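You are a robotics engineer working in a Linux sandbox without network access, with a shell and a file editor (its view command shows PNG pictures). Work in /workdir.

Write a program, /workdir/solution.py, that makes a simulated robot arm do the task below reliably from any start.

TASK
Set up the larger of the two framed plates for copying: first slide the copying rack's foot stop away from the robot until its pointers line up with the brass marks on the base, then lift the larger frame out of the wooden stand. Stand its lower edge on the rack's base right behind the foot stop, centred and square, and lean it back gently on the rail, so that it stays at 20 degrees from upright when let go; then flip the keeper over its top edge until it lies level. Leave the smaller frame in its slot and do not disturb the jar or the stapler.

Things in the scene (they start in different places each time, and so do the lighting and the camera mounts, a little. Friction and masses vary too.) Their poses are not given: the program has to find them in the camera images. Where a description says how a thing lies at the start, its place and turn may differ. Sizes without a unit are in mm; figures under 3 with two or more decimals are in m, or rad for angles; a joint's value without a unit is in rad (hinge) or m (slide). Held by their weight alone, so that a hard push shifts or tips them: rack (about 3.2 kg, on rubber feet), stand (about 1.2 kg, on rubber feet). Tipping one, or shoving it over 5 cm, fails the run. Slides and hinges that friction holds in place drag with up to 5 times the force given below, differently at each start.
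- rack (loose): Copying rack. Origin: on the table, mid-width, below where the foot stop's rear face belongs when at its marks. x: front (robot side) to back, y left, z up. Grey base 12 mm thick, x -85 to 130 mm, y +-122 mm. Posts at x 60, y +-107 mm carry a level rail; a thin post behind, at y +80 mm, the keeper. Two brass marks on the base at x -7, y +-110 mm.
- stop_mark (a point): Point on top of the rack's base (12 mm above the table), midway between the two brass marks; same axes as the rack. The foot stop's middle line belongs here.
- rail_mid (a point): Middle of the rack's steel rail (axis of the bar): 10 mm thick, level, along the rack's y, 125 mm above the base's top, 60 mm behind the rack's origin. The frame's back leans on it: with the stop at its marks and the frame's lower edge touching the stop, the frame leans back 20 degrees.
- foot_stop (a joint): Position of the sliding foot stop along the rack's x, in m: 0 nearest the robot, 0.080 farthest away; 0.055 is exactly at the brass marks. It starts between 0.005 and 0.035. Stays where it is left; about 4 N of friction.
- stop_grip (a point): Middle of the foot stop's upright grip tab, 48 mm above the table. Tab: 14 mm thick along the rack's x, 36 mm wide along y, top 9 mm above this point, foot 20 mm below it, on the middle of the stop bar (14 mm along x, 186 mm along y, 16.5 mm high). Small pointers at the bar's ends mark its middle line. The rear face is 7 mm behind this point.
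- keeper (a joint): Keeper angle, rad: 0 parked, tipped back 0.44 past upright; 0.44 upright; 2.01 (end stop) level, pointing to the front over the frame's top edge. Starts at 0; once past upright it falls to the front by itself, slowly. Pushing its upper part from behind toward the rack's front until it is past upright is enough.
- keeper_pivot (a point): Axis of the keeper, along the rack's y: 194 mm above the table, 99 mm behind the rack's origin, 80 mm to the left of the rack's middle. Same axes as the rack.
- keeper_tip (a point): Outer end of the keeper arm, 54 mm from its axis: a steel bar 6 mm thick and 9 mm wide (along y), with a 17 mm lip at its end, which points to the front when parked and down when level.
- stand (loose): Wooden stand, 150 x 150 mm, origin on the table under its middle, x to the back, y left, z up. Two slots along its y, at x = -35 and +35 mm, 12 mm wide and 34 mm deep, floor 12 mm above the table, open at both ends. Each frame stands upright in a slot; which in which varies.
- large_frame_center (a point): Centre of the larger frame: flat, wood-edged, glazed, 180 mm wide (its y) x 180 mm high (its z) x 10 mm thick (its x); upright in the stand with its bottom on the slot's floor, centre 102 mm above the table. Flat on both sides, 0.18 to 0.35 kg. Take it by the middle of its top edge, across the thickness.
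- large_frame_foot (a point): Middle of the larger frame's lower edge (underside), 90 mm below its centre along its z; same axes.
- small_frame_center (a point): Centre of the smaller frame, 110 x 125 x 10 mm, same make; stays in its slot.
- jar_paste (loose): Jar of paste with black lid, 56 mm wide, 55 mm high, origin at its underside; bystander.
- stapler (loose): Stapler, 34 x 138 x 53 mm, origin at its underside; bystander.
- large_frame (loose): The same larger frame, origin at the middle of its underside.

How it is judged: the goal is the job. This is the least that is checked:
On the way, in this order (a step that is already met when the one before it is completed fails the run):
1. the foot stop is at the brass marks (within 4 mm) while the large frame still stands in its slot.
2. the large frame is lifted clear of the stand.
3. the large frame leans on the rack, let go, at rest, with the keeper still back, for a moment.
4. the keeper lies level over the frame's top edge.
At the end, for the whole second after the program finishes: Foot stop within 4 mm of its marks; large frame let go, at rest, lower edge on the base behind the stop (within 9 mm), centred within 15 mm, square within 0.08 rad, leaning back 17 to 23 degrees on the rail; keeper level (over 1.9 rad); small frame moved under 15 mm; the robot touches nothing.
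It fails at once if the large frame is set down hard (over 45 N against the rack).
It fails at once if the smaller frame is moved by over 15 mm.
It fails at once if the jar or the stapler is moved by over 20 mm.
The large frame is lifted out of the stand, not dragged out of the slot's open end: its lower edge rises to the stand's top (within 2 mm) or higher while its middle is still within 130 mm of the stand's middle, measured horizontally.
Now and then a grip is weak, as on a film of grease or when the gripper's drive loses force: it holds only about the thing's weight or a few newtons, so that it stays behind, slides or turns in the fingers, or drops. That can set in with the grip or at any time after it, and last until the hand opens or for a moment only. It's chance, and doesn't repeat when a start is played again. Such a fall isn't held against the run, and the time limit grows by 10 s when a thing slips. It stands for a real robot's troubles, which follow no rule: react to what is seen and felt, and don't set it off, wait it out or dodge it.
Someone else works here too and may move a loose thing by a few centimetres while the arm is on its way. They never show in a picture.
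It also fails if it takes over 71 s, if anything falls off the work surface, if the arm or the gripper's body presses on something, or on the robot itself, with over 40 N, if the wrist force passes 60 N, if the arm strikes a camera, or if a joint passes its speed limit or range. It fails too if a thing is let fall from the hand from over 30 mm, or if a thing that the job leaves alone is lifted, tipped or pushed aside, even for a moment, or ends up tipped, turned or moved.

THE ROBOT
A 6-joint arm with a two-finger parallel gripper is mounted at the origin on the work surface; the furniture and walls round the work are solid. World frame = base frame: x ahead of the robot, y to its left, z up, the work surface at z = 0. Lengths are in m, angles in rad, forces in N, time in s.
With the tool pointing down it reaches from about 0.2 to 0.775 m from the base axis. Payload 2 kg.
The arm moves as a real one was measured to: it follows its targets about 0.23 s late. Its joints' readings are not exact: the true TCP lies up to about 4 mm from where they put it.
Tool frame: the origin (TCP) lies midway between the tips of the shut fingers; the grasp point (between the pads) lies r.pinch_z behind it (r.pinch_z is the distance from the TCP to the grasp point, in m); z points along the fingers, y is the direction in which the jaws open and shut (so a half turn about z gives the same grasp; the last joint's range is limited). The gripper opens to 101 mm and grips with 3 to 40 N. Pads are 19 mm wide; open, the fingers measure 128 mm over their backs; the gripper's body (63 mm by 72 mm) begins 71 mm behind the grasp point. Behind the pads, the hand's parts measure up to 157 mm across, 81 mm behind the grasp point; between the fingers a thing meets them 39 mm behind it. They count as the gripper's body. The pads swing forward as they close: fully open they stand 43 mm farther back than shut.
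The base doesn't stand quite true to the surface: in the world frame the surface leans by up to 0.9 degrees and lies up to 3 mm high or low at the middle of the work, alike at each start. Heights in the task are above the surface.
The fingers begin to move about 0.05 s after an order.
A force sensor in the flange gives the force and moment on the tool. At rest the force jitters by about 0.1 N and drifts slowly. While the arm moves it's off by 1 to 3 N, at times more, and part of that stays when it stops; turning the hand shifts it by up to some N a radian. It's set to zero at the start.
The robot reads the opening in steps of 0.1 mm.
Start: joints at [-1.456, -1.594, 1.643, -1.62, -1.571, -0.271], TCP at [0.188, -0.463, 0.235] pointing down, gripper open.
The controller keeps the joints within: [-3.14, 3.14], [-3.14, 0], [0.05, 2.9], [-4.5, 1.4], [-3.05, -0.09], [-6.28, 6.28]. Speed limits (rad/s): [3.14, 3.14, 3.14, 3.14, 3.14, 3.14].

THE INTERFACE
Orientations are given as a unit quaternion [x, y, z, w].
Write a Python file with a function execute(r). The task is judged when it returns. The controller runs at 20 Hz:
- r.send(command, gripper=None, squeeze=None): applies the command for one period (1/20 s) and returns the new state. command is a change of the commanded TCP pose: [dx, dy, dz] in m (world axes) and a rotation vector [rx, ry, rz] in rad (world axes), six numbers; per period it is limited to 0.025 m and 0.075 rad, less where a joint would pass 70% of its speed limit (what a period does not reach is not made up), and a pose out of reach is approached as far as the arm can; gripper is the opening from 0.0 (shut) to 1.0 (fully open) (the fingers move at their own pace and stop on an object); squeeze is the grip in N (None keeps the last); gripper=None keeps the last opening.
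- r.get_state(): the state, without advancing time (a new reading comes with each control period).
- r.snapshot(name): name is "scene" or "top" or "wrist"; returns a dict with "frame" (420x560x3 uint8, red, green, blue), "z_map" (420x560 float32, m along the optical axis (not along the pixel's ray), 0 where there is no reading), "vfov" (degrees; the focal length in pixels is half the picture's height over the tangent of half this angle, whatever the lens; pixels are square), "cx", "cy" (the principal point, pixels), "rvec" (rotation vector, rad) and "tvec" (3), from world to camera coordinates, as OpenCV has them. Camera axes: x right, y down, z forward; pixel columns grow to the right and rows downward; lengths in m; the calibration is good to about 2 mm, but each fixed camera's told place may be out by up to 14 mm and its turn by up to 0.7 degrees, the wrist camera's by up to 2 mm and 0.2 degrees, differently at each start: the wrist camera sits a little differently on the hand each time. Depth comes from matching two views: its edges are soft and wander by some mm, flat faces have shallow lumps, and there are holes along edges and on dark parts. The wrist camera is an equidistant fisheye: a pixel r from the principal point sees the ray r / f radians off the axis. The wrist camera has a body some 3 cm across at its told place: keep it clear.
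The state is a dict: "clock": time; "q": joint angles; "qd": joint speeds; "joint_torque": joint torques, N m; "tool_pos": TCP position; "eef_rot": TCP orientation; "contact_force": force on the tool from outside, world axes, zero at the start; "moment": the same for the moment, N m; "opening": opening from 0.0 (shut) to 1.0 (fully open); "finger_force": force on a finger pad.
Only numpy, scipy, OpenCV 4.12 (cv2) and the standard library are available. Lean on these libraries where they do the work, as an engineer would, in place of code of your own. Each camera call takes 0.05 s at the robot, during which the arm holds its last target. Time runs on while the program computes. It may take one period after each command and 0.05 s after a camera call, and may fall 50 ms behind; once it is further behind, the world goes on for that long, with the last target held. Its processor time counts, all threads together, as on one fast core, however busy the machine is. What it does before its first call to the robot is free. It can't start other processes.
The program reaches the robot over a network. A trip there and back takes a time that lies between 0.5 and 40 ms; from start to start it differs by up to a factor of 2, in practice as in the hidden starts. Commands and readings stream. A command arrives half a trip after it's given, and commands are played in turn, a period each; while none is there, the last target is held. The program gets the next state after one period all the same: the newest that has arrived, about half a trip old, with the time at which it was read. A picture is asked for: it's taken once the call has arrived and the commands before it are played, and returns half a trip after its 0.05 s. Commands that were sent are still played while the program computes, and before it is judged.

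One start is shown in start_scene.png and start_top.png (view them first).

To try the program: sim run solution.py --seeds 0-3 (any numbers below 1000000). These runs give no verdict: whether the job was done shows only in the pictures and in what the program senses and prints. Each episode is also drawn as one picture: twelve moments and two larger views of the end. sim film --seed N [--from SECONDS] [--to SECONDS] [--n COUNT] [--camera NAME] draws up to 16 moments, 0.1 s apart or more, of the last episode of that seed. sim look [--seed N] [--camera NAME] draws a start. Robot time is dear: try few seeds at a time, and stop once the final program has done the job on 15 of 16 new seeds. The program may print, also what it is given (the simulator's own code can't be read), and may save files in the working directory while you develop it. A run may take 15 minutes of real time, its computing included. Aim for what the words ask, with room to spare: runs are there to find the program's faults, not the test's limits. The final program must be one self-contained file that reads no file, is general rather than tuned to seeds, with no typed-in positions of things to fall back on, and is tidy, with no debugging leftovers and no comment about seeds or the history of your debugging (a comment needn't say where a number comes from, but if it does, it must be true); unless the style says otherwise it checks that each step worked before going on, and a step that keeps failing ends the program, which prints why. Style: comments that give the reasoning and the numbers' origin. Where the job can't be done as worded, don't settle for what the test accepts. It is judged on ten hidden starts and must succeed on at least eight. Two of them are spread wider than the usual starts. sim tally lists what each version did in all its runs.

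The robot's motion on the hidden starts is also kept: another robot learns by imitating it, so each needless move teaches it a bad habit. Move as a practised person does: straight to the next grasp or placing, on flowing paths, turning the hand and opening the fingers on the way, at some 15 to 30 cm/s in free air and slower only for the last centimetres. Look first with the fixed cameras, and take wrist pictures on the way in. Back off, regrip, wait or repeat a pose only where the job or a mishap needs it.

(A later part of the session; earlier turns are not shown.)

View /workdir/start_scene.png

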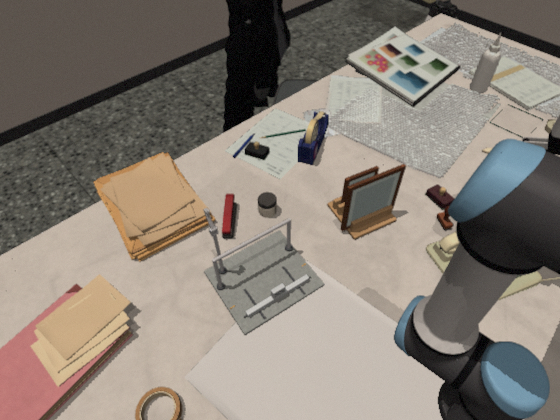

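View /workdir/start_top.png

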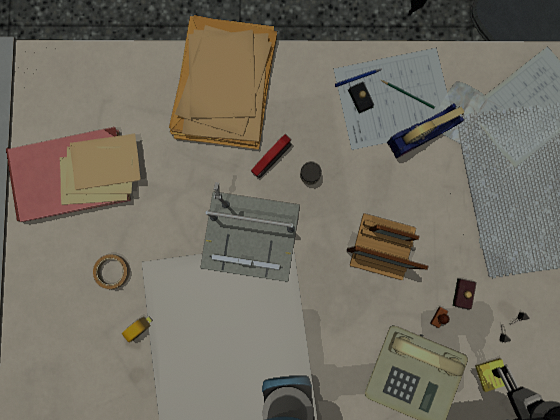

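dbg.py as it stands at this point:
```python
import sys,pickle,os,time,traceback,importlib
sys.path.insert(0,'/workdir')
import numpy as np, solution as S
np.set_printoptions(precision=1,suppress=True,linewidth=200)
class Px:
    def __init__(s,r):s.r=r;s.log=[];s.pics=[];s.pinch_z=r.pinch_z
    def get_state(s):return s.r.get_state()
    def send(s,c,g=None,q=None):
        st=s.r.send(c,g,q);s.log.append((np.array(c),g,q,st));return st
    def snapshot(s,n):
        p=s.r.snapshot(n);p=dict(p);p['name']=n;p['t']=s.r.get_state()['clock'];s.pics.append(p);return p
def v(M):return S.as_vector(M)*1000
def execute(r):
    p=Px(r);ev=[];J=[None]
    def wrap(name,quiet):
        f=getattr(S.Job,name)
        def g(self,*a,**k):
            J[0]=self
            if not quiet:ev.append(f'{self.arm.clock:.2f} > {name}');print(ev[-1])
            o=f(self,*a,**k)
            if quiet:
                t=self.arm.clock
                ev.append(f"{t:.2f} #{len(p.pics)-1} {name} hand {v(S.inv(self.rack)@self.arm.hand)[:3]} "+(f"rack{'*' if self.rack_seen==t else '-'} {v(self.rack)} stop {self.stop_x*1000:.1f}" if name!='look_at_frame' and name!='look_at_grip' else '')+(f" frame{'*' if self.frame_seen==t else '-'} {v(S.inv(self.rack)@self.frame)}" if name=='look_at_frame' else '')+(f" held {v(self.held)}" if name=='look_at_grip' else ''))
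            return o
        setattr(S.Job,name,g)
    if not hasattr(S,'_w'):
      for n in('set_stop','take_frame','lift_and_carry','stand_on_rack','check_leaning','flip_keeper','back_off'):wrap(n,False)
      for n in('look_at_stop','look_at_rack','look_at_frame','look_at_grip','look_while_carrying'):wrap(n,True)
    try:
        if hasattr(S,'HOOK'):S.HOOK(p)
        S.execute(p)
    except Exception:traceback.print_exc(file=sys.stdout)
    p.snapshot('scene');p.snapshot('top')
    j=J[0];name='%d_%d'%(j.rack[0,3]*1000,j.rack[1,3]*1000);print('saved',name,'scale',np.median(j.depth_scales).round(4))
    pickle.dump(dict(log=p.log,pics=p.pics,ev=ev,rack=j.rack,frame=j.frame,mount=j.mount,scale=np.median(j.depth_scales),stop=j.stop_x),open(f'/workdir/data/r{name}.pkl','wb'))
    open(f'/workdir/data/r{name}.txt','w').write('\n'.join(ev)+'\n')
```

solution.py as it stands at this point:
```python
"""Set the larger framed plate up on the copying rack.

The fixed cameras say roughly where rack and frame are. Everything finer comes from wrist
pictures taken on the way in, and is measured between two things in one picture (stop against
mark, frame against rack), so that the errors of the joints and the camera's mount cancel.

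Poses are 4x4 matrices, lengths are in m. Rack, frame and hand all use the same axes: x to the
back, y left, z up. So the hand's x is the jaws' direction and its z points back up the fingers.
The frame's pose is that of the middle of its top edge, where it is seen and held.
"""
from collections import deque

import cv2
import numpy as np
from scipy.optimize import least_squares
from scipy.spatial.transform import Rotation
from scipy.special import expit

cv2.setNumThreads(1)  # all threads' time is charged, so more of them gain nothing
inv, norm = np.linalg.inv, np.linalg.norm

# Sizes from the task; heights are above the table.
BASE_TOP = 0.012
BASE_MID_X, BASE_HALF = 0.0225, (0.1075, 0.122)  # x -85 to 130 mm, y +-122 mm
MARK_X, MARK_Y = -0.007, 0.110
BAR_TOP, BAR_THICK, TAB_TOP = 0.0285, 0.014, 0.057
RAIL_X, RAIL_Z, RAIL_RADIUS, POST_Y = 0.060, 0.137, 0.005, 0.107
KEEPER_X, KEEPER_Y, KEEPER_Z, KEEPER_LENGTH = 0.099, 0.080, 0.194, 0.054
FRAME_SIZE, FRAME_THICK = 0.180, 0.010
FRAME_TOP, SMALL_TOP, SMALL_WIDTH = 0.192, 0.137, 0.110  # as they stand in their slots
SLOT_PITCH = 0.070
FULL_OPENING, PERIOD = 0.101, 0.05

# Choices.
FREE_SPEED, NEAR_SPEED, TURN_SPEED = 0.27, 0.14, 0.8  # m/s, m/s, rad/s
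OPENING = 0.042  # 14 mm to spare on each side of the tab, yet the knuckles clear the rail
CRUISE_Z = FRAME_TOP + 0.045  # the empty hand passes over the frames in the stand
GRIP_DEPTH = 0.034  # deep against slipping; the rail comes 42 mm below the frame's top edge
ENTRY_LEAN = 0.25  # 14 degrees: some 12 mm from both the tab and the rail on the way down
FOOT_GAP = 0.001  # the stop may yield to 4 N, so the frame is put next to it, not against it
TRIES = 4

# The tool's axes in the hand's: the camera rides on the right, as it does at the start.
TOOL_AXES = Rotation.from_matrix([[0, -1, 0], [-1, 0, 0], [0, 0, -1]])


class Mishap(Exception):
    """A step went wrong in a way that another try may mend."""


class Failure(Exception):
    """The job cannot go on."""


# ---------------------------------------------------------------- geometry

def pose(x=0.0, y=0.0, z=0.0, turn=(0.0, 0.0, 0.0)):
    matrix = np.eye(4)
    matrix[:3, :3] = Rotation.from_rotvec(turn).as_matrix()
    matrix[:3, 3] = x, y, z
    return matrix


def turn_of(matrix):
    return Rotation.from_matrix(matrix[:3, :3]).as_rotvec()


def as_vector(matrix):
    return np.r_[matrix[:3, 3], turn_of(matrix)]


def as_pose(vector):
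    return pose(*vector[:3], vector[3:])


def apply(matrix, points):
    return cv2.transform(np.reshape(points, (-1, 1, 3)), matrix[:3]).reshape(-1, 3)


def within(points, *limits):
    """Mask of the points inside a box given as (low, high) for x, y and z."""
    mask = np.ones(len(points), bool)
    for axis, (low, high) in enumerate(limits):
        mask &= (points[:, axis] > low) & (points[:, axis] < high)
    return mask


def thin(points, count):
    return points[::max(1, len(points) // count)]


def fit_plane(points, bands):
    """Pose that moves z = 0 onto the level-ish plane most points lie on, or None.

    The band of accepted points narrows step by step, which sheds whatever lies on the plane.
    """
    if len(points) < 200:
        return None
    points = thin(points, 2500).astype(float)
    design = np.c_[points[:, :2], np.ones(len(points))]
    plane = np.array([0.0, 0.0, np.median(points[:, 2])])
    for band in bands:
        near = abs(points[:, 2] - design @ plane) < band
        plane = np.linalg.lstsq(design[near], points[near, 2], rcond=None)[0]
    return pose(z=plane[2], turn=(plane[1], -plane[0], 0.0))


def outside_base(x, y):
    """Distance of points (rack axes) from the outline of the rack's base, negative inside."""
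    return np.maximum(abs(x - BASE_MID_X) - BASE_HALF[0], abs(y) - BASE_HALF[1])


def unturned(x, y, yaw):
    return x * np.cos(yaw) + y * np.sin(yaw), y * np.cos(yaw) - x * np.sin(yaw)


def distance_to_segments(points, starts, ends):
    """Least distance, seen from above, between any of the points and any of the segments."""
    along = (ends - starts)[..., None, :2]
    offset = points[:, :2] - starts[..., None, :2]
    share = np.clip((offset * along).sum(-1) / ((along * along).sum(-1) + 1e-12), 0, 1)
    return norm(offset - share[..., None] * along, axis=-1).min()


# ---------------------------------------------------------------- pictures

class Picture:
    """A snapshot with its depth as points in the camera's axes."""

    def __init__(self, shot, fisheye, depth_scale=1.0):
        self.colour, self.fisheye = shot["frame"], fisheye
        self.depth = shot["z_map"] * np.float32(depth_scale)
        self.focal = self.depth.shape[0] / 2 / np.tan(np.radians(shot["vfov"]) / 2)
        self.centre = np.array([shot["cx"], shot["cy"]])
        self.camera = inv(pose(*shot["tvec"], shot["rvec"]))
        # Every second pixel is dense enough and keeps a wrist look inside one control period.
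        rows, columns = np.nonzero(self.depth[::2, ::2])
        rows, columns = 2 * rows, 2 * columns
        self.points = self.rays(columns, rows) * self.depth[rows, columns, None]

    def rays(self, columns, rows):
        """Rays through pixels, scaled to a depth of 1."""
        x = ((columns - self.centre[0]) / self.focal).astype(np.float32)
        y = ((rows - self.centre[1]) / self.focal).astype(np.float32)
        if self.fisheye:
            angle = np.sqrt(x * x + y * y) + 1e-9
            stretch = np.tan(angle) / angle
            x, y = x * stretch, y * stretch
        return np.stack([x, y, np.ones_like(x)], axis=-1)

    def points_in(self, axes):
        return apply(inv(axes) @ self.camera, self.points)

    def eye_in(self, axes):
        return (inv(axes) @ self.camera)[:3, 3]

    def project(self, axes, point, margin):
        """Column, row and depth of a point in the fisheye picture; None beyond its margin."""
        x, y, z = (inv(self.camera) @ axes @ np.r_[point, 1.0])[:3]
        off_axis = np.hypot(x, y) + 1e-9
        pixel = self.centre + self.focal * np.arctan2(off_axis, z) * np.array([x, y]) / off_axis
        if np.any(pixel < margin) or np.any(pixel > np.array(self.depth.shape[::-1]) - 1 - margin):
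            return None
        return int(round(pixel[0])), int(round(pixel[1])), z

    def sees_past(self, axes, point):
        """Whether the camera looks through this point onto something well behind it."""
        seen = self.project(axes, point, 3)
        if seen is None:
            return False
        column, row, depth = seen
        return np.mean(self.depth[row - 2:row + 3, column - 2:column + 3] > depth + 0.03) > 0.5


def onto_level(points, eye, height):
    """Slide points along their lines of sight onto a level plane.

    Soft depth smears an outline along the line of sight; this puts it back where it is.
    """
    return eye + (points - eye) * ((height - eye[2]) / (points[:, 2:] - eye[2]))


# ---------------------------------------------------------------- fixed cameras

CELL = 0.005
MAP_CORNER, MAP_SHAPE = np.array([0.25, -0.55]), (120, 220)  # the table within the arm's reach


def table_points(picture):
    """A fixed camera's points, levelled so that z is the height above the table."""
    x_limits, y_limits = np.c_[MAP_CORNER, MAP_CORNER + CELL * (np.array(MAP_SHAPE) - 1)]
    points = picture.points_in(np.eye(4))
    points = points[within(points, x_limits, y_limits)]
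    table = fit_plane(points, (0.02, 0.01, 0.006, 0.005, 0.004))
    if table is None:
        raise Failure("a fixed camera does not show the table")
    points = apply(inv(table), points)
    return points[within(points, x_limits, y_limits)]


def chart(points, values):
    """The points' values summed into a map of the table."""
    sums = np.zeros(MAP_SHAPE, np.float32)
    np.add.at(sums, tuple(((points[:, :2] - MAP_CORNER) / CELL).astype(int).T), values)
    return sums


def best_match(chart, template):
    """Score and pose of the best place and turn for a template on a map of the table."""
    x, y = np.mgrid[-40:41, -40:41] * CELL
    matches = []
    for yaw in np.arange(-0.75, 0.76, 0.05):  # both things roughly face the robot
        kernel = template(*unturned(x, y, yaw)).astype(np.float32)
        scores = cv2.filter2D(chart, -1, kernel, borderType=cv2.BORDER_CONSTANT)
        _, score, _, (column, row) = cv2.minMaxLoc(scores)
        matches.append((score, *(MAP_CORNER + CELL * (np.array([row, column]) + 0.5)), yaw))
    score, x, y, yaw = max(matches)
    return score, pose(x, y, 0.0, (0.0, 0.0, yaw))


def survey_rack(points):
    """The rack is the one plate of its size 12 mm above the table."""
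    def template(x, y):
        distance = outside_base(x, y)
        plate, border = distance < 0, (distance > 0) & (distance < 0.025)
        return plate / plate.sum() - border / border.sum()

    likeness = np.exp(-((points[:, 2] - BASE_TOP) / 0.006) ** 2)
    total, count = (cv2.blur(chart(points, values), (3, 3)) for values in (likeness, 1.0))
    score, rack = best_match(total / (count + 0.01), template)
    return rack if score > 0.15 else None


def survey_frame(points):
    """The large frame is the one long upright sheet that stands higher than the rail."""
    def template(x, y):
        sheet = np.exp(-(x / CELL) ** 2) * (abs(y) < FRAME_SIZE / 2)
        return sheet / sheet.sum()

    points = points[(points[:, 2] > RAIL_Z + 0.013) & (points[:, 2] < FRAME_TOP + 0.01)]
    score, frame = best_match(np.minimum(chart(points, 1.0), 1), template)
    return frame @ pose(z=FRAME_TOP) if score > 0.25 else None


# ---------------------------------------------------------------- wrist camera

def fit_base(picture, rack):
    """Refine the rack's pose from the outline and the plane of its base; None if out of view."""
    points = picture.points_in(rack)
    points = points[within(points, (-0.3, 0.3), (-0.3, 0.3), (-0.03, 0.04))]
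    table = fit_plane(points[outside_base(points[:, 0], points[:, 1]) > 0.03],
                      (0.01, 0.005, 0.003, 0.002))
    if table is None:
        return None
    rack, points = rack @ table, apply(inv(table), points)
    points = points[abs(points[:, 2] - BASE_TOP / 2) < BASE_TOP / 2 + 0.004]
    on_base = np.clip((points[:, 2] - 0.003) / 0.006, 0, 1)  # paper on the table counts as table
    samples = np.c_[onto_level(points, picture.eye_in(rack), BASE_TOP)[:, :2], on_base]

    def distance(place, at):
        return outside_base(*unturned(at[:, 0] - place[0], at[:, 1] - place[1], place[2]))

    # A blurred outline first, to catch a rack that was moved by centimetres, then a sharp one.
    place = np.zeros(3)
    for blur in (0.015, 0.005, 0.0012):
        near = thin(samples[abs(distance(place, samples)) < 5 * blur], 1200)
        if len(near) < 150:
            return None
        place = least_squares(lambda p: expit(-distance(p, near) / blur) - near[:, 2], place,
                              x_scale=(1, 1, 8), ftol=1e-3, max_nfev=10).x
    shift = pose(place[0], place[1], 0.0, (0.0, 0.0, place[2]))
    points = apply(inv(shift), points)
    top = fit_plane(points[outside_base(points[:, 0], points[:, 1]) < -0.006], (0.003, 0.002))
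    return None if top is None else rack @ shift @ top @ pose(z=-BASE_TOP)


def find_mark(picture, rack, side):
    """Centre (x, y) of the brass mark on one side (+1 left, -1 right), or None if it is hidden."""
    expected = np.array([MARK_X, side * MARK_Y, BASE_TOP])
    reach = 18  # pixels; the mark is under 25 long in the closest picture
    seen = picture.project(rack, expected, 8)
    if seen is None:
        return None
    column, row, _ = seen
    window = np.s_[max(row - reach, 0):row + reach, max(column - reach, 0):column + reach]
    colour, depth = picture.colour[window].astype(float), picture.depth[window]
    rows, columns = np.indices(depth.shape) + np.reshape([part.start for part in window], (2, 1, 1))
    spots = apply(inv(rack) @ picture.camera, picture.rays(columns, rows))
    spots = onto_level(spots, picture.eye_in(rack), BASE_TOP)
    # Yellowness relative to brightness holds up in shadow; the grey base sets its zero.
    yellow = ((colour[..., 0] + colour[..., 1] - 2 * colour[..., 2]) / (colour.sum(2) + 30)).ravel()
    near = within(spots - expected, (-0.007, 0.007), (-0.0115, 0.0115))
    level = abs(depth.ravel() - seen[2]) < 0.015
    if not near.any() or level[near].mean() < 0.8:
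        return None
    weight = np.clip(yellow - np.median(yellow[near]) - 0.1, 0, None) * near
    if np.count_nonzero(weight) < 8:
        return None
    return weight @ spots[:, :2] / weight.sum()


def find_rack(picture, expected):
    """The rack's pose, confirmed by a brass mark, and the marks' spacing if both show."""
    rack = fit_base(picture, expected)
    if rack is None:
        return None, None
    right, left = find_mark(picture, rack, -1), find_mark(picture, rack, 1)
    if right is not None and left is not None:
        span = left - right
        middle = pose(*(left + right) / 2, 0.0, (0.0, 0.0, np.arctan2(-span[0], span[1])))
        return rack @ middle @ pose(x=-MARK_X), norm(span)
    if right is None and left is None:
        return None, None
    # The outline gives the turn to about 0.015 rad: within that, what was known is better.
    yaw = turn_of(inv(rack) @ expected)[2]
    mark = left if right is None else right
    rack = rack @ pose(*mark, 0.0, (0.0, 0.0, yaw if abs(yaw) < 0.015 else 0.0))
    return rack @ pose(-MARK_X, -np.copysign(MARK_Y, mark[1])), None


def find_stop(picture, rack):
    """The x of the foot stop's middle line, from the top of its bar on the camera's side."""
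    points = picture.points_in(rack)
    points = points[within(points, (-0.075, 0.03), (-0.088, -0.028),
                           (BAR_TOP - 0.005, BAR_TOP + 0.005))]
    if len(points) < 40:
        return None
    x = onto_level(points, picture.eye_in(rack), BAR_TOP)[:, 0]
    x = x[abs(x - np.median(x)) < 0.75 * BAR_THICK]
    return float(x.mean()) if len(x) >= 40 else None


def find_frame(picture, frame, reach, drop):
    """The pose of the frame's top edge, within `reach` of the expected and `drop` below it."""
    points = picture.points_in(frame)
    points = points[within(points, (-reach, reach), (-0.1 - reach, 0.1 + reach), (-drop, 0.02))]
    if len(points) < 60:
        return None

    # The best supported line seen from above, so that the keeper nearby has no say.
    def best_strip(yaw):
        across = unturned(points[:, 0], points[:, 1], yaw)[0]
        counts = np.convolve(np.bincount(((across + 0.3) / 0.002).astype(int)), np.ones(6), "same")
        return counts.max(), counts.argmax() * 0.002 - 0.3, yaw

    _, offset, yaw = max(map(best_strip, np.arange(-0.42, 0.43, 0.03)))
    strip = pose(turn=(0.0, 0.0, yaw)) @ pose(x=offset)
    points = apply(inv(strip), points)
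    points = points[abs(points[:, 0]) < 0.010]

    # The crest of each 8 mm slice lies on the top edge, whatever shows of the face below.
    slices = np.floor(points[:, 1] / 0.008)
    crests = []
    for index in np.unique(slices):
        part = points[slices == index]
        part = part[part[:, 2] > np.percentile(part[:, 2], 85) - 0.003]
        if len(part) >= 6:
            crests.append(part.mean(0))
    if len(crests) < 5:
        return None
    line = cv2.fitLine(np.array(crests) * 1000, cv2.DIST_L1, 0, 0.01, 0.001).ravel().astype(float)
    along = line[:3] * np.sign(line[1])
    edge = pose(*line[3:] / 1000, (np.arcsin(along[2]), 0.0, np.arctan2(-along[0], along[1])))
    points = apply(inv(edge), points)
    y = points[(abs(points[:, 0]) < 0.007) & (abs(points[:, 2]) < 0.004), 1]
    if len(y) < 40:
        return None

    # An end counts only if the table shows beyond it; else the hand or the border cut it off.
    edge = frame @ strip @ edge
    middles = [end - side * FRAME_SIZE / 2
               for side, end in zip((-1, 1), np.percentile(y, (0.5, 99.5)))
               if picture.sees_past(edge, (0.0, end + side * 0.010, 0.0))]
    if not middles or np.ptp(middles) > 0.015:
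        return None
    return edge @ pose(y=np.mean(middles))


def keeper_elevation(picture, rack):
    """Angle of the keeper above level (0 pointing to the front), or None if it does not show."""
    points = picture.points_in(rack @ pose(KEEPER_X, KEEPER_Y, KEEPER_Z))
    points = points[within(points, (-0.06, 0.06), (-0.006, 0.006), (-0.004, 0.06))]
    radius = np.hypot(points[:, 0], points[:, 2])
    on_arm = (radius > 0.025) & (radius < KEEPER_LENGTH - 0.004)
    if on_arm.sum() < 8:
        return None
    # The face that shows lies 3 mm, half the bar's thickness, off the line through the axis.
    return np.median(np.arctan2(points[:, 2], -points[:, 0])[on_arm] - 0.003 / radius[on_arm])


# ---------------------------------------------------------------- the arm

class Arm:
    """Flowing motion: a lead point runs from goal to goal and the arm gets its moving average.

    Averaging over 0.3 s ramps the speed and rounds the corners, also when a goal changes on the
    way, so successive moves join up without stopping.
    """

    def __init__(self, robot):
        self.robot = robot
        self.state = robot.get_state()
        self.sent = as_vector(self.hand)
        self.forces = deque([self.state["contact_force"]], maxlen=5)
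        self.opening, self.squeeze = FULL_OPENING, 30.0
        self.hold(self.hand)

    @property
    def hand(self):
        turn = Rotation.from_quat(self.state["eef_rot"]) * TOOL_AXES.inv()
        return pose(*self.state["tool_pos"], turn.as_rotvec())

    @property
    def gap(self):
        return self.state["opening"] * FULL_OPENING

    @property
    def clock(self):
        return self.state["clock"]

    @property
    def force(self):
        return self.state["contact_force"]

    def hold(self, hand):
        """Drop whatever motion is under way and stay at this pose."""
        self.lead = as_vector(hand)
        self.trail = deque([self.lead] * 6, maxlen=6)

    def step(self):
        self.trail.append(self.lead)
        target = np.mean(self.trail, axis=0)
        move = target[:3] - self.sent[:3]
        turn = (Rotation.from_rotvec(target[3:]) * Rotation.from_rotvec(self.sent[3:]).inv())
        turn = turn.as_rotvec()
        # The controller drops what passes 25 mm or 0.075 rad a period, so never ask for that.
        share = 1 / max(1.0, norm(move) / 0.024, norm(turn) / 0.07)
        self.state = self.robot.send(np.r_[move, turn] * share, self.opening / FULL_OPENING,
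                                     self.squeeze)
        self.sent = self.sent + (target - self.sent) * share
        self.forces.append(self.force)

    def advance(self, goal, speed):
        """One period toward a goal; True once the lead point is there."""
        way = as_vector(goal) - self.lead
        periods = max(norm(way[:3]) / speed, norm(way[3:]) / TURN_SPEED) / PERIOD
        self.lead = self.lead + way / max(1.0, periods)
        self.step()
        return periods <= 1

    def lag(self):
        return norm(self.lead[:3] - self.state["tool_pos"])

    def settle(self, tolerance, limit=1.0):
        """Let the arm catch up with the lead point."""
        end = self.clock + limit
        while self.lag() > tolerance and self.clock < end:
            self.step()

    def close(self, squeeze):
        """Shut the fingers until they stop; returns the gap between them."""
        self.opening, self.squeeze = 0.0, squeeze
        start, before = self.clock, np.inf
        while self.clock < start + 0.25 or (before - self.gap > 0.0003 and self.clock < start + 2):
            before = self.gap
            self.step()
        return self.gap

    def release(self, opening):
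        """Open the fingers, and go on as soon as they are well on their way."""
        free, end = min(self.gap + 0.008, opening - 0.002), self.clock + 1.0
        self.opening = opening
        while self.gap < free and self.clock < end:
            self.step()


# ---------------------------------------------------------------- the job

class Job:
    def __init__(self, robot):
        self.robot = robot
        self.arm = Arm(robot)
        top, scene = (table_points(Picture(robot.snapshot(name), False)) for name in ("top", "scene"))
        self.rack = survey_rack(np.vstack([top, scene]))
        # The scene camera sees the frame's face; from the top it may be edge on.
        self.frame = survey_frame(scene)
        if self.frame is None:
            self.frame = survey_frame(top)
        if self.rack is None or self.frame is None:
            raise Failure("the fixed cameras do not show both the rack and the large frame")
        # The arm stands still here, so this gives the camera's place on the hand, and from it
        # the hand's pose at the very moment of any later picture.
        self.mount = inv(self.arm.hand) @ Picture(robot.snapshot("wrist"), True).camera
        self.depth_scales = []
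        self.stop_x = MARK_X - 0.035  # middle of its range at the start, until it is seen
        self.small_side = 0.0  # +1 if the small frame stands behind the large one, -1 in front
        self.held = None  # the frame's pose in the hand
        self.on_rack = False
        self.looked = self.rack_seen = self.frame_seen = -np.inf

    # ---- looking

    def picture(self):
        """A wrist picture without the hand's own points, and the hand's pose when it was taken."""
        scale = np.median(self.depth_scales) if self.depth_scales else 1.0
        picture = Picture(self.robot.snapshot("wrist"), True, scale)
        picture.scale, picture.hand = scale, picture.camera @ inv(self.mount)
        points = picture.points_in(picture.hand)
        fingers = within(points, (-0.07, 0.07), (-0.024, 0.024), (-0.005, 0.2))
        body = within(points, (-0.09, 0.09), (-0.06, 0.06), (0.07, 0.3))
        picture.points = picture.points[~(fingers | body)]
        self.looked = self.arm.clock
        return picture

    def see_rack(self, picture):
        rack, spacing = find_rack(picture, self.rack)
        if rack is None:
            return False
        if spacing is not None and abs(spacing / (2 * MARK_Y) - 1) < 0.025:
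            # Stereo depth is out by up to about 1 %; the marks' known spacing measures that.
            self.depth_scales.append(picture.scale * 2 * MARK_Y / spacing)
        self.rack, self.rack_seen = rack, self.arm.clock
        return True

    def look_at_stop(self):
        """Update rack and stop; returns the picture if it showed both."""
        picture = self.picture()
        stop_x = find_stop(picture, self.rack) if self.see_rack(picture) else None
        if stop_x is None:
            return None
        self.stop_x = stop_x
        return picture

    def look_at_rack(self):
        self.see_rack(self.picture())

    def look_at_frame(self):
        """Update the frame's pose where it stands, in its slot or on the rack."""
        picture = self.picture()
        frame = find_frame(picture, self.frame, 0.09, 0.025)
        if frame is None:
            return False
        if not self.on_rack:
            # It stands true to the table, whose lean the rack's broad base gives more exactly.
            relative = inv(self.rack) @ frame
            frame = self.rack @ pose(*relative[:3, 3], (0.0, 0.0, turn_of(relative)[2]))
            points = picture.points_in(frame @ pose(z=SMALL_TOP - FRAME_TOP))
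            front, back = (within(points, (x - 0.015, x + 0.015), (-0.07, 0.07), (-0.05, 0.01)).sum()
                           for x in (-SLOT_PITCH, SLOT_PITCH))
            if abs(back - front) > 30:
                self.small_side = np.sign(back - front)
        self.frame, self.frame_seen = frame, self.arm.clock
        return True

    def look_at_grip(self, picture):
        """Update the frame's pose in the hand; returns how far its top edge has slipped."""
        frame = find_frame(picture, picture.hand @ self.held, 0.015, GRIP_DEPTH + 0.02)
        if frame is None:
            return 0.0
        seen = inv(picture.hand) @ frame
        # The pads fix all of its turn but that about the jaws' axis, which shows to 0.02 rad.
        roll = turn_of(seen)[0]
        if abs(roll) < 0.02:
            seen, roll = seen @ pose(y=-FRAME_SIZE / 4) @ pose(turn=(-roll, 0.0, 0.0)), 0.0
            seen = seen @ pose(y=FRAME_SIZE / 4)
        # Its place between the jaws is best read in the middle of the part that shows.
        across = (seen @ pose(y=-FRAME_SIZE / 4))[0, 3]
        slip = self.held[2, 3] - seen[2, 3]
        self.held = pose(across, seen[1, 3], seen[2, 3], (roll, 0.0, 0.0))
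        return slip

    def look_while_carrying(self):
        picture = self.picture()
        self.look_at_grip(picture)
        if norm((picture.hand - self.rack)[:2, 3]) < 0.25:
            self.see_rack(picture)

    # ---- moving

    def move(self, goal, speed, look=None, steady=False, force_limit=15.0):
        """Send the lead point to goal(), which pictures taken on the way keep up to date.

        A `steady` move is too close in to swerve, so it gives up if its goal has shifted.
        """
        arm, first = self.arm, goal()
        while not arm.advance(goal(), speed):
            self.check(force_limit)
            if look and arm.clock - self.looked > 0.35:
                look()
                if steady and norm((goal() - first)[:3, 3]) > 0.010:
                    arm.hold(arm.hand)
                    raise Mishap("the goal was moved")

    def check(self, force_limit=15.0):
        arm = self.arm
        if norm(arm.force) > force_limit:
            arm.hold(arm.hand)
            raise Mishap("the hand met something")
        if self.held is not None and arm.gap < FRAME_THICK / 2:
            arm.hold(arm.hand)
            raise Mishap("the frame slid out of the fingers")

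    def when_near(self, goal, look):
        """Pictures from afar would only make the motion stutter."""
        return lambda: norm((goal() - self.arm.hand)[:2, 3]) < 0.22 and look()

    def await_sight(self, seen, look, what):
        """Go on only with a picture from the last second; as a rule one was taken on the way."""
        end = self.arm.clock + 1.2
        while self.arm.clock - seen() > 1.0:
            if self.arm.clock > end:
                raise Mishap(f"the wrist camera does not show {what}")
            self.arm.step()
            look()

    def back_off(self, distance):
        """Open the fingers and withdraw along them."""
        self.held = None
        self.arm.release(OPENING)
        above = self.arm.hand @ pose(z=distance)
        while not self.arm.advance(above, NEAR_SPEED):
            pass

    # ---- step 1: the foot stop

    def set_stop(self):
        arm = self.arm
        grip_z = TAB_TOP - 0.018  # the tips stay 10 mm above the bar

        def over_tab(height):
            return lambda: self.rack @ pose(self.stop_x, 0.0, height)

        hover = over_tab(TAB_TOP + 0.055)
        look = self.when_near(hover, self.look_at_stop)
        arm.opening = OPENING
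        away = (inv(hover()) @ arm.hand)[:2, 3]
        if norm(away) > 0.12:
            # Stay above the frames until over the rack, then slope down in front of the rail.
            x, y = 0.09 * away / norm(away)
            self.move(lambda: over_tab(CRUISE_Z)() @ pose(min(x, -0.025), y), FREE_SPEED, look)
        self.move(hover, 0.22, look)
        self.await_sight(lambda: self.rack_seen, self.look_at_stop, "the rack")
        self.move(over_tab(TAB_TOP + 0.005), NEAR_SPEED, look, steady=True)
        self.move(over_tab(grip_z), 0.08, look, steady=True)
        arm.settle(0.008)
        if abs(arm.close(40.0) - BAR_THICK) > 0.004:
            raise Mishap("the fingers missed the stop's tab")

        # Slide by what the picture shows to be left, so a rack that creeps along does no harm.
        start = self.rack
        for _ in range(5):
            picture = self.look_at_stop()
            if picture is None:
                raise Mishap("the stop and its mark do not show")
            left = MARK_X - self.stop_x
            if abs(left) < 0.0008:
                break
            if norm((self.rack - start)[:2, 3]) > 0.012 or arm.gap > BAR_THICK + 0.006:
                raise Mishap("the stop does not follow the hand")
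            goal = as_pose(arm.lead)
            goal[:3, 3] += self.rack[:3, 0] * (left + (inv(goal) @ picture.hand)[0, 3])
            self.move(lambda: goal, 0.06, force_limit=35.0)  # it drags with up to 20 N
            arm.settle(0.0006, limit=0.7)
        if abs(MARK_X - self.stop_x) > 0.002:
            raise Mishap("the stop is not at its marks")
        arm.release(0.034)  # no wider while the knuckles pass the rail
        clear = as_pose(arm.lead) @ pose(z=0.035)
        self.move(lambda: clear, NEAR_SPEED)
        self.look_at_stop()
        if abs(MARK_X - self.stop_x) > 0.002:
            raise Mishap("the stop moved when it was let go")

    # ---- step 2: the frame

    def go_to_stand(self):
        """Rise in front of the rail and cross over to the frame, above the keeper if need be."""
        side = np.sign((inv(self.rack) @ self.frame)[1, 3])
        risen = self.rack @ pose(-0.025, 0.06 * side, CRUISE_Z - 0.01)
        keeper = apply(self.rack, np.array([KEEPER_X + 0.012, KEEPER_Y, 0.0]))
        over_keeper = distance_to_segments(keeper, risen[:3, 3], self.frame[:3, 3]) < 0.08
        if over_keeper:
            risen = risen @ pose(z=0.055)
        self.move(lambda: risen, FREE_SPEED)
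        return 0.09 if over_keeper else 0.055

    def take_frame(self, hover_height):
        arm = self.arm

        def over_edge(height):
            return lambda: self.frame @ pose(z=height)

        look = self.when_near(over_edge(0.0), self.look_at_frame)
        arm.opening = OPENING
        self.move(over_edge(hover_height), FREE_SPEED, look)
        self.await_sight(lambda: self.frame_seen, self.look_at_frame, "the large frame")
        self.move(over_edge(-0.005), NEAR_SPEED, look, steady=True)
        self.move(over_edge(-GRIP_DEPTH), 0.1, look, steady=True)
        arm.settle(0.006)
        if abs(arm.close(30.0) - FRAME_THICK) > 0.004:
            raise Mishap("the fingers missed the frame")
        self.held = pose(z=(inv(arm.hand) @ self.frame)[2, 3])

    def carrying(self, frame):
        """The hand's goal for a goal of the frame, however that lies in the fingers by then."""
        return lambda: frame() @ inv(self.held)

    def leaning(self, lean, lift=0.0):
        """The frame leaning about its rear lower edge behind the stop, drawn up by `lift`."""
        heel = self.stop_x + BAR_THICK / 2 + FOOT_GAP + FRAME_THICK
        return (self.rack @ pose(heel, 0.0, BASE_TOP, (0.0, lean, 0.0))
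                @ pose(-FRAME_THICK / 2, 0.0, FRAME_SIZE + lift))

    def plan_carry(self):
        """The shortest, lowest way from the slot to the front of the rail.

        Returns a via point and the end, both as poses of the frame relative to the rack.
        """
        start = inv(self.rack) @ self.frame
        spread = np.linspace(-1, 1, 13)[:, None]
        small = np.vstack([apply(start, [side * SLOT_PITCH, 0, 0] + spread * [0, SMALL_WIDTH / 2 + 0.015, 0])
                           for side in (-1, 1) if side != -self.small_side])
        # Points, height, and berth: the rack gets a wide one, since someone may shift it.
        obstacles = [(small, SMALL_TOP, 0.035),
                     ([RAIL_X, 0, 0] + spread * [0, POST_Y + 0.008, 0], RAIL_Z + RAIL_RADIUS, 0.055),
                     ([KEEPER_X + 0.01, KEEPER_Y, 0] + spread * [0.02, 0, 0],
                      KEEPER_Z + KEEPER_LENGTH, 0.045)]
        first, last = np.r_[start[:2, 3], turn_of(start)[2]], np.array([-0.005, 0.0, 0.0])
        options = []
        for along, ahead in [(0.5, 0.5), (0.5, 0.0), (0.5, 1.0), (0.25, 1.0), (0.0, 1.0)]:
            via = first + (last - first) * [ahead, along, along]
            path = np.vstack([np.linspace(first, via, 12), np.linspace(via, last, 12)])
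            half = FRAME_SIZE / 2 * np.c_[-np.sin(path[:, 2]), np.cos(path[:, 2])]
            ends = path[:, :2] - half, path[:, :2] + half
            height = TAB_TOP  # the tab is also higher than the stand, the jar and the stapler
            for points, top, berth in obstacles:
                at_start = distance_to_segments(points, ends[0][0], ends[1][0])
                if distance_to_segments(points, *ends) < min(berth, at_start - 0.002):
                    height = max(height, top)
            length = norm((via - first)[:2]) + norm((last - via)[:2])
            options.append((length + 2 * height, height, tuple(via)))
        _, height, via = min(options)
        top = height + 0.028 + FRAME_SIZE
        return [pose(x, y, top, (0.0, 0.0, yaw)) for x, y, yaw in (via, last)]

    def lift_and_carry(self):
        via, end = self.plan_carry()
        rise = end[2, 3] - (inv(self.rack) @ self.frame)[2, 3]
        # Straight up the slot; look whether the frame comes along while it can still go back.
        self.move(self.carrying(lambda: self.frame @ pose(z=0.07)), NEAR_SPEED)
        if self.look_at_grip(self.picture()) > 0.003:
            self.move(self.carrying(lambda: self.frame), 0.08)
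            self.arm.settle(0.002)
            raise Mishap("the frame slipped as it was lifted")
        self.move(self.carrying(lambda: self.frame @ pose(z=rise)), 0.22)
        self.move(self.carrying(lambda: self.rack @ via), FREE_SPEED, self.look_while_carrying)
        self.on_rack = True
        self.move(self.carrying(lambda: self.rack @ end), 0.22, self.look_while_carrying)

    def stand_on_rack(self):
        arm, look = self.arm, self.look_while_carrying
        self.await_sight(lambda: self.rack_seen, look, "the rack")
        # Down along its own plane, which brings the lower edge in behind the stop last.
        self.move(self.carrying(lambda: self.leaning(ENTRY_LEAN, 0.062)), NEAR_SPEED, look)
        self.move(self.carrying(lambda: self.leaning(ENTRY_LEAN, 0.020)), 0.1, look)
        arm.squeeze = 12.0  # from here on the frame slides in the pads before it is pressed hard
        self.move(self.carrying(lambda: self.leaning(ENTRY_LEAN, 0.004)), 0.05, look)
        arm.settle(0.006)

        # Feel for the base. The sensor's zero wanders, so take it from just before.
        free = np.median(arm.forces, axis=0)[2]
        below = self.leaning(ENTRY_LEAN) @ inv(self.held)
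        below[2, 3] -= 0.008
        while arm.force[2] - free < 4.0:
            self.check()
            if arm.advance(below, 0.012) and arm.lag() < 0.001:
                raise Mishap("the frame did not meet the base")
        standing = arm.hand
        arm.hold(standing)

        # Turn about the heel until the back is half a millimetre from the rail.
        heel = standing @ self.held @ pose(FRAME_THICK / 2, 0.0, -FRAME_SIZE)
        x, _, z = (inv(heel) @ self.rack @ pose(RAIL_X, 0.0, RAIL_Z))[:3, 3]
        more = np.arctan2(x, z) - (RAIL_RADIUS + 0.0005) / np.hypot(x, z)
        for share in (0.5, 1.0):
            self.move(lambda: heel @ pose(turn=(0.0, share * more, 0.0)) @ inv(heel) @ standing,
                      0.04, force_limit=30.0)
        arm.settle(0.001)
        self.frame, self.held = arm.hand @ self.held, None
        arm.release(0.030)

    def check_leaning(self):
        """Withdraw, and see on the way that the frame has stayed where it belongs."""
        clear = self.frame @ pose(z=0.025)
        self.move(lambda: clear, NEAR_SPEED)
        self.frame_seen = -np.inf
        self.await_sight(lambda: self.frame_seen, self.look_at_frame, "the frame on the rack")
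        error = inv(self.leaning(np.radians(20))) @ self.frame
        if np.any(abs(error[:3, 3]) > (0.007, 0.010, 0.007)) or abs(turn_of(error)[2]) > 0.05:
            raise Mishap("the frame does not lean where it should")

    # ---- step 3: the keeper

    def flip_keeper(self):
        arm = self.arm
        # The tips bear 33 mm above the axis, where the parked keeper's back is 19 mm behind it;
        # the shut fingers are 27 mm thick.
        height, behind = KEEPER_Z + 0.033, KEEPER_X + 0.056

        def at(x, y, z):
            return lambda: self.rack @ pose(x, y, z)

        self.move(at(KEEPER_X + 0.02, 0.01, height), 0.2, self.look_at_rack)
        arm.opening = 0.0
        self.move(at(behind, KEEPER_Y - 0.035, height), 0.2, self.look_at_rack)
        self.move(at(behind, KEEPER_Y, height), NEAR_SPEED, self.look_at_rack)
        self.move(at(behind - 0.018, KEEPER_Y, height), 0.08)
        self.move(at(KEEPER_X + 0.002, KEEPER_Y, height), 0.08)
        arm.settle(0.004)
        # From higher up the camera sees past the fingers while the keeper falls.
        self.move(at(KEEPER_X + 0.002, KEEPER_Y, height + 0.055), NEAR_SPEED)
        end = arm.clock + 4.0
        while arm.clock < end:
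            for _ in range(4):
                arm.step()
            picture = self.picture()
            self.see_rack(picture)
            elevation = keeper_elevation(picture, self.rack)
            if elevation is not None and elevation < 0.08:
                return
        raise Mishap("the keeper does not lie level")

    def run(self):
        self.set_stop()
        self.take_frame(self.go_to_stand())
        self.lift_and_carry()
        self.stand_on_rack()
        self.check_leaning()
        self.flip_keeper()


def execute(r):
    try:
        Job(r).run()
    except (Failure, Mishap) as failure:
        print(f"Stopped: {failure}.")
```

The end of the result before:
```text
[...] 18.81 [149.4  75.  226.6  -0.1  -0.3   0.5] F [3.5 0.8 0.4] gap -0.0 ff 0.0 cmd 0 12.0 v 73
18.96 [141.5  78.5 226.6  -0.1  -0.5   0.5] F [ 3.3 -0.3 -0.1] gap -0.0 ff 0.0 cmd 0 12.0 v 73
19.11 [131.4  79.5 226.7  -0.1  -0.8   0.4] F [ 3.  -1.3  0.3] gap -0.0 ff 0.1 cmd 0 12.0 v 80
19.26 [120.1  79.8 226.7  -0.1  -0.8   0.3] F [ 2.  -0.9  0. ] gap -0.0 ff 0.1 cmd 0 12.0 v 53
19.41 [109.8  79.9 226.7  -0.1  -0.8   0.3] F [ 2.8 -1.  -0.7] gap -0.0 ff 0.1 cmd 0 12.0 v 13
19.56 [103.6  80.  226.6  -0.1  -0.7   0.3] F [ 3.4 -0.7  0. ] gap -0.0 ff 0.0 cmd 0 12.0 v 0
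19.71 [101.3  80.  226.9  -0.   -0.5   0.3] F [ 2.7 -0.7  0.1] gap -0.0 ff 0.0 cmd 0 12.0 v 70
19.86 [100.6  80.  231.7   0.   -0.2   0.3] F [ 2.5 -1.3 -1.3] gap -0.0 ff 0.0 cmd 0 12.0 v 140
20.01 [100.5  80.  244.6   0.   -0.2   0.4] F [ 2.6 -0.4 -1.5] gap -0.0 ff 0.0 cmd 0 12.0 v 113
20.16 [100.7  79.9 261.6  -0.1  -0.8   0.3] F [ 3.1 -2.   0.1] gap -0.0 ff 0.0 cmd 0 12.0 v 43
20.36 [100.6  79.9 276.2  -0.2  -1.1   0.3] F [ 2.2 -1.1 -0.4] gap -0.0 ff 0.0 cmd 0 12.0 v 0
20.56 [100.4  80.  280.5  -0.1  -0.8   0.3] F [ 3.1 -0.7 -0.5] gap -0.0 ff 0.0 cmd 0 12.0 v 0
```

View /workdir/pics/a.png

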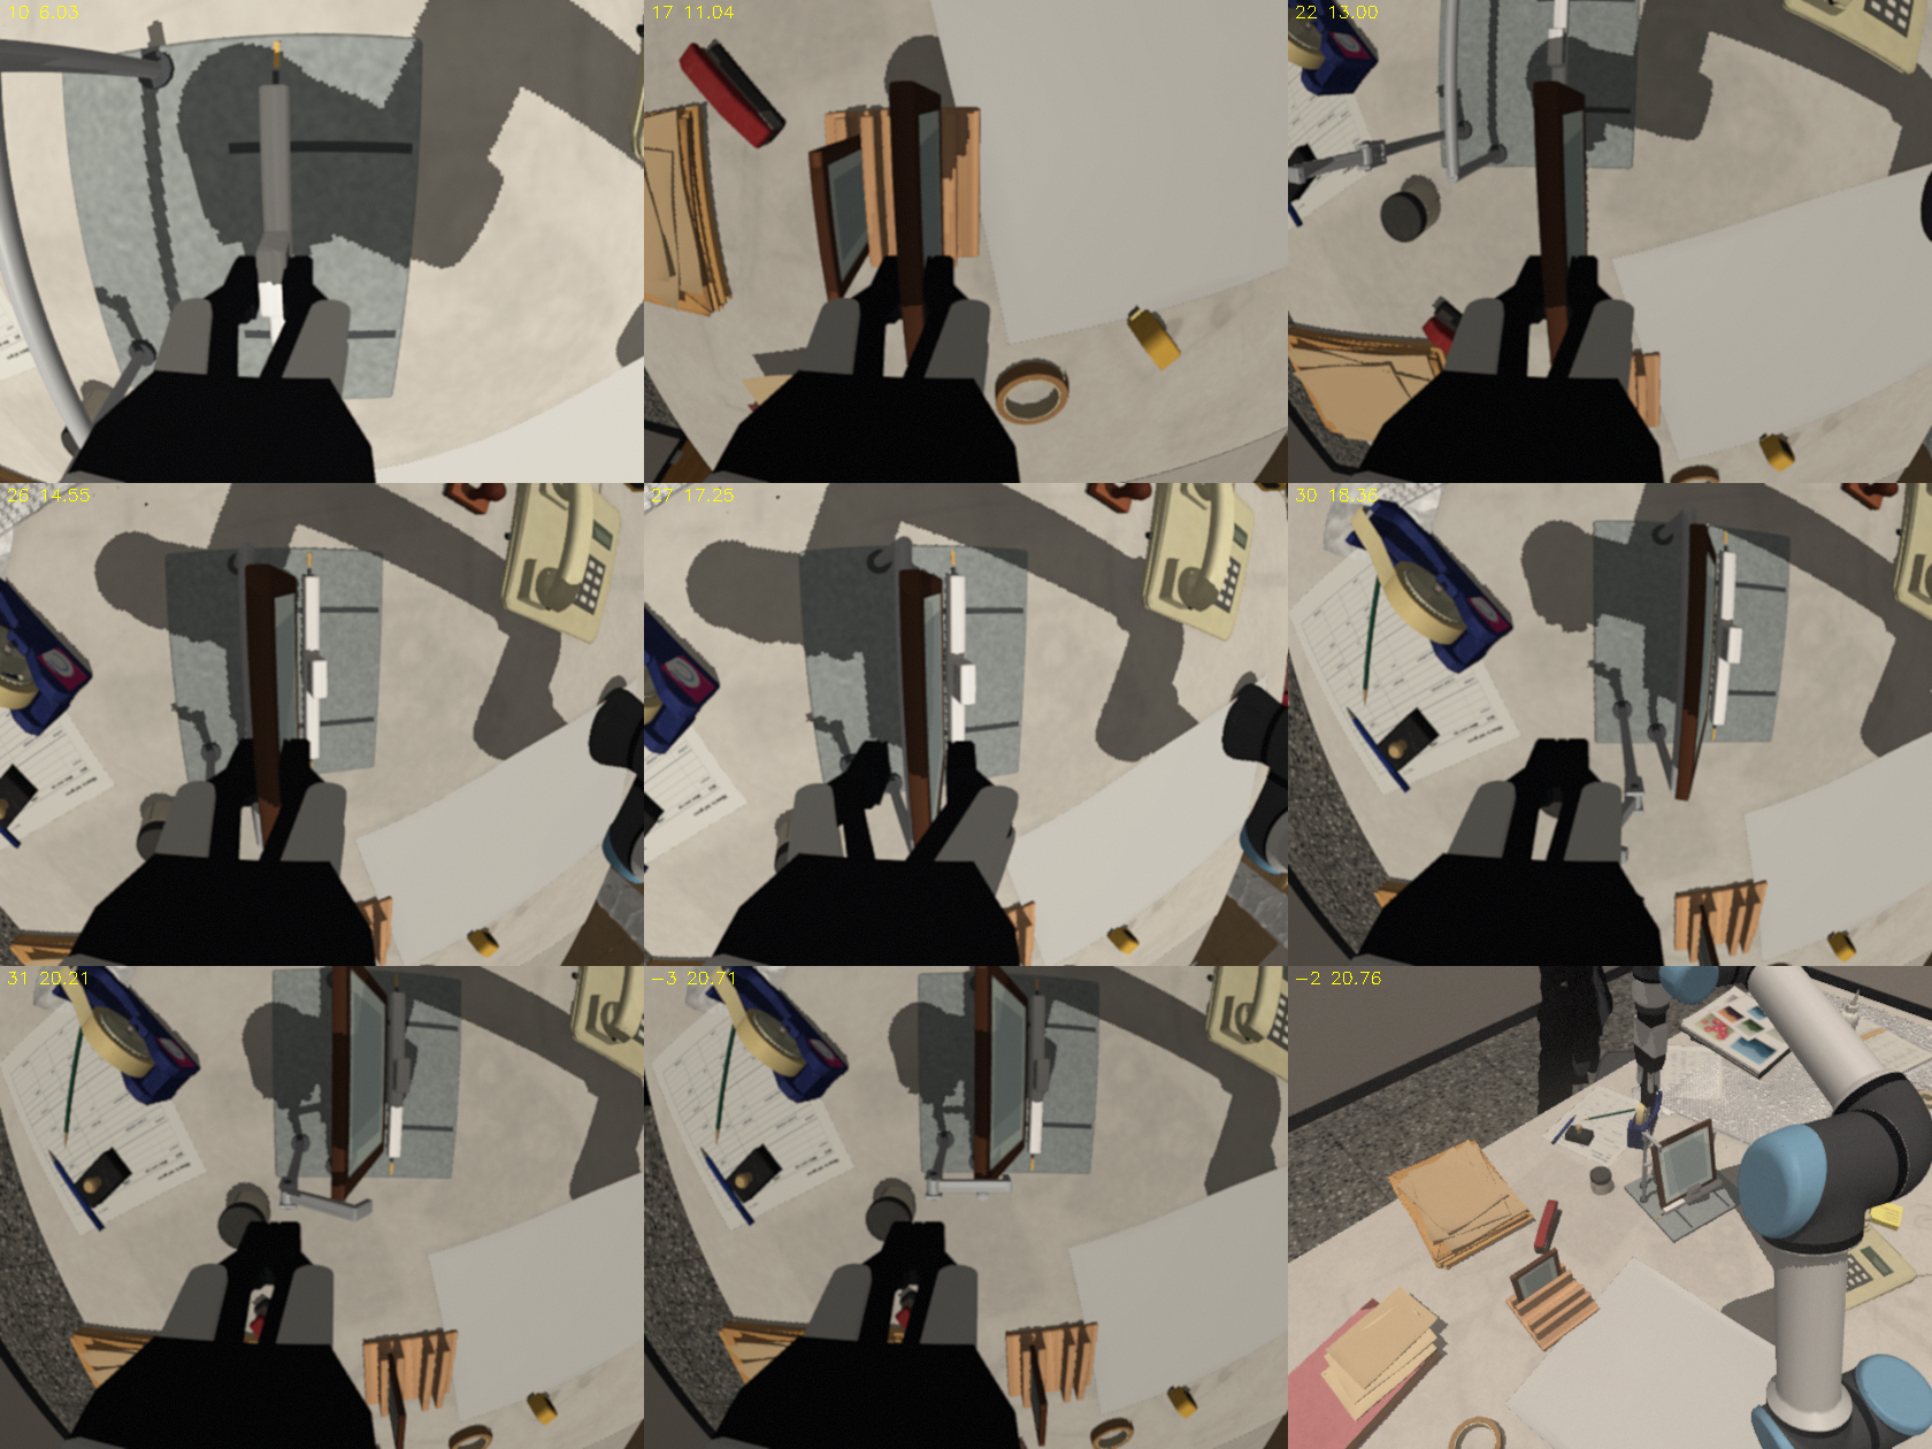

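```bash
cd /workdir; python3 - <<'E'
s=open('solution.py').read()
def rep(a,b):
    global s
    assert s.count(a)==1,(s.count(a),a)
    s=s.replace(a,b)
rep("FOOT_GAP = 0.001  # the stop may yield to 4 N, so the frame is put next to it, not against it\n","")
rep('''        heel = self.stop_x + BAR_THICK / 2 + FOOT_GAP + FRAME_THICK
''','''        # Leaning, its front corner then just clears the stop, which may yield to as little as 4 N.
        heel = self.stop_x + BAR_THICK / 2 + FRAME_THICK
''')
rep('''        self.move(self.carrying(lambda: self.leaning(ENTRY_LEAN, 0.004)), 0.05, look)
''','''        self.move(self.carrying(lambda: pose(z=0.004) @ self.leaning(ENTRY_LEAN)), 0.05, look)
''')
rep('''        below = self.leaning(ENTRY_LEAN) @ inv(self.held)
        below[2, 3] -= 0.008
''','''        below = pose(z=-0.008) @ self.leaning(ENTRY_LEAN) @ inv(self.held)
''')
rep("if abs(left) < 0.0008:","if abs(left) < 0.0012:")
rep('''            goal = as_pose(arm.lead)
            goal[:3, 3] += self.rack[:3, 0] * (left + (inv(goal) @ picture.hand)[0, 3])
            self.move(lambda: goal, 0.06, force_limit=35.0)  # it drags with up to 20 N
            arm.settle(0.0006, limit=0.7)
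''','''            goal = as_pose(arm.lead)
            spring = np.copysign(0.0006, left)  # the arm gives about this much under the drag
            goal[:3, 3] += self.rack[:3, 0] * (left + spring + (inv(goal) @ picture.hand)[0, 3])
            # Up to 20 N of drag, and as much again downward as the closing pads swing forward.
            self.move(lambda: goal, 0.06, force_limit=42.0)
            arm.settle(0.0012, limit=0.7)
''')
rep('''        arm.settle(0.008)
''','''        arm.settle(0.005)
''')
a=s.index('    def run(self):')
s=s[:a]+'''    def place_frame(self):
        self.take_frame(self.hover_height)
        if not self.on_rack:
            self.lift_and_carry()
        self.stand_on_rack()
        self.check_leaning()

    def attempt(self, step):
        for _ in range(TRIES):
            try:
                return step()
            except Mishap as mishap:
                reason = str(mishap)
                print(f"{self.arm.clock:.1f} s: {reason}")
                self.back_off(0.04)
        raise Failure(f"after {TRIES} tries, {reason}")

    def run(self):
        self.attempt(self.set_stop)
        self.hover_height = self.go_to_stand()
        self.attempt(self.place_frame)
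        self.attempt(self.flip_keeper)


def execute(r):
    try:
        Job(r).run()
    except Failure as failure:
        print(f"Stopped: {failure}.")
'''
open('solution.py','w').write(s)
d=open('dbg.py').read()
d=d.replace("ev.append(f'{self.arm.clock:.2f} > {name}');print(ev[-1])","ev.append(f'{self.arm.clock:.2f} > {name}')")
d=d.replace("np.median(j.depth_scales).round(4))","np.median(j.depth_scales).round(4),'stop',round(j.stop_x*1000,1),'frame',v(S.inv(j.rack)@j.frame),'minff',min([s['finger_force'] for c,g,q,s in p.log if g==0 and .06<s['opening']<.13]+[99]))")
open('dbg.py','w').write(d)
E
rm data/r*; sim run dbg.py --seeds 1-8
```

```text
seed 1: ran (21.01 s, 0.22 s of it while the program computed)
  peaks (forces smoothed over 0.04 s; joint_speed as a share of its limit): {'wrist_N': 21.98, 'joint_speed': 0.27}
  printed:
    saved 505_94 scale 1.0001 stop -7.1 frame [ 65.4  -1.  182.3   7.  334.7  -2.4] minff 0.0
seed 2: ran (22.01 s, 0.1 s of it while the program computed)
  peaks (forces smoothed over 0.04 s; joint_speed as a share of its limit): {'wrist_N': 19.55, 'joint_speed': 0.36}; upsets: ['rack was moved 19 mm at 2.5 s']
  printed:
    2.7 s: the goal was moved
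    saved 596_-175 scale 0.9971 stop -7.5 frame [ 65.4  -0.7 182.5   5.6 332.5  -3.4] minff 0.0
seed 3: stopped at 22.42 s: the program stopped with an error, or used up its computing time (22.42 s, 0.11 s of it while the program computed)
  peaks (forces smoothed over 0.04 s; joint_speed as a share of its limit): {'wrist_N': 24.35, 'joint_speed': 0.33}; upsets: ['rack was moved 25 mm at 2.7 s']
  printed:
    Traceback (most recent call last):
      File "/workdir/dbg.py", line 35, in execute
        pickle.dump(dict(log=p.log,pics=p.pics,ev=ev,rack=j.rack,frame=j.frame,mount=j.mount,scale=np.median(j.depth_scales),stop=j.stop_x),open(f'/workdir/data/r{name}.pkl','wb'))
        ~~~~~~~~~~~^^^^^^^^^^^^^^^^^^^^^^^^^^^^^^^^^^^^^^^^^^^^^^^^^^^^^^^^^^^^^^^^^^^^^^^^^^^^^^^^^^^^^^^^^^^^^^^^^^^^^^^^^^^^^^^^^^^^^^^^^^^^^^^^^^^^^^^^^^^^^^^^^^^^^^^^^^^^^^^^^
    OSError: [Errno 27] File too large
    saved 427_267 scale 1.0014 stop -7.4 frame [ 66.1  -0.5 182.9   5.1 336.5  -3.7] minff 0.0
seed 4: ran (21.51 s, 0.07 s of it while the program computed)
  peaks (forces smoothed over 0.04 s; joint_speed as a share of its limit): {'wrist_N': 19.97, 'joint_speed': 0.34}
  printed:
    saved 573_-196 scale 1.0027 stop -7.4 frame [ 64.3  -0.2 183.4   4.6 335.7   3.3] minff 0.0
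seed 5: ran (22.22 s, 0.22 s of it while the program computed)
  peaks (forces smoothed over 0.04 s; joint_speed as a share of its limit): {'wrist_N': 21.79, 'joint_speed': 0.29}
  printed:
    saved 558_138 scale 0.9972 stop -7.4 frame [ 65.5  -1.  183.8  -1.7 337.6  -0.7] minff 0.15914516989141703
seed 6: ran (22.24 s, 0.1 s of it while the program computed)
  peaks (forces smoothed over 0.04 s; joint_speed as a share of its limit): {'wrist_N': 22.49, 'joint_speed': 0.31}
  printed:
    saved 531_-244 scale 0.9957 stop -7.6 frame [ 65.4  -0.8 183.    4.5 334.3  -2.1] minff 0.4621843993663788
seed 7: ran (22.09 s, 0.14 s of it while the program computed)
  peaks (forces smoothed over 0.04 s; joint_speed as a share of its limit): {'wrist_N': 20.05, 'joint_speed': 0.32}
  printed:
    saved 498_153 scale 0.9954 stop -7.1 frame [ 65.3  -1.2 183.4   3.9 331.3  -4. ] minff 0.0
seed 8: ran (21.61 s, 0.14 s of it while the program computed)
  peaks (forces smoothed over 0.04 s; joint_speed as a share of its limit): {'wrist_N': 18.58, 'joint_speed': 0.32}; upsets: ['rack was moved 16 mm at 2.1 s']
  printed:
    2.1 s: the goal was moved
    saved 465_-200 scale 0.9992 stop -6.9 frame [ 65.6   0.1 182.4  -2.2 331.4   0.1] minff 0.0
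seed 1 drawn, picture: /workdir/pics/film_19_1.png
seed 2 drawn, picture: /workdir/pics/film_19_2.png
seed 3 drawn, picture: /workdir/pics/film_19_3.png
seed 4 drawn, picture: /workdir/pics/film_19_4.png
seed 5 drawn, picture: /workdir/pics/film_19_5.png
seed 6 drawn, picture: /workdir/pics/film_19_6.png
seed 7 drawn, picture: /workdir/pics/film_19_7.png
seed 8 drawn, picture: /workdir/pics/film_19_8.png
8 run
```

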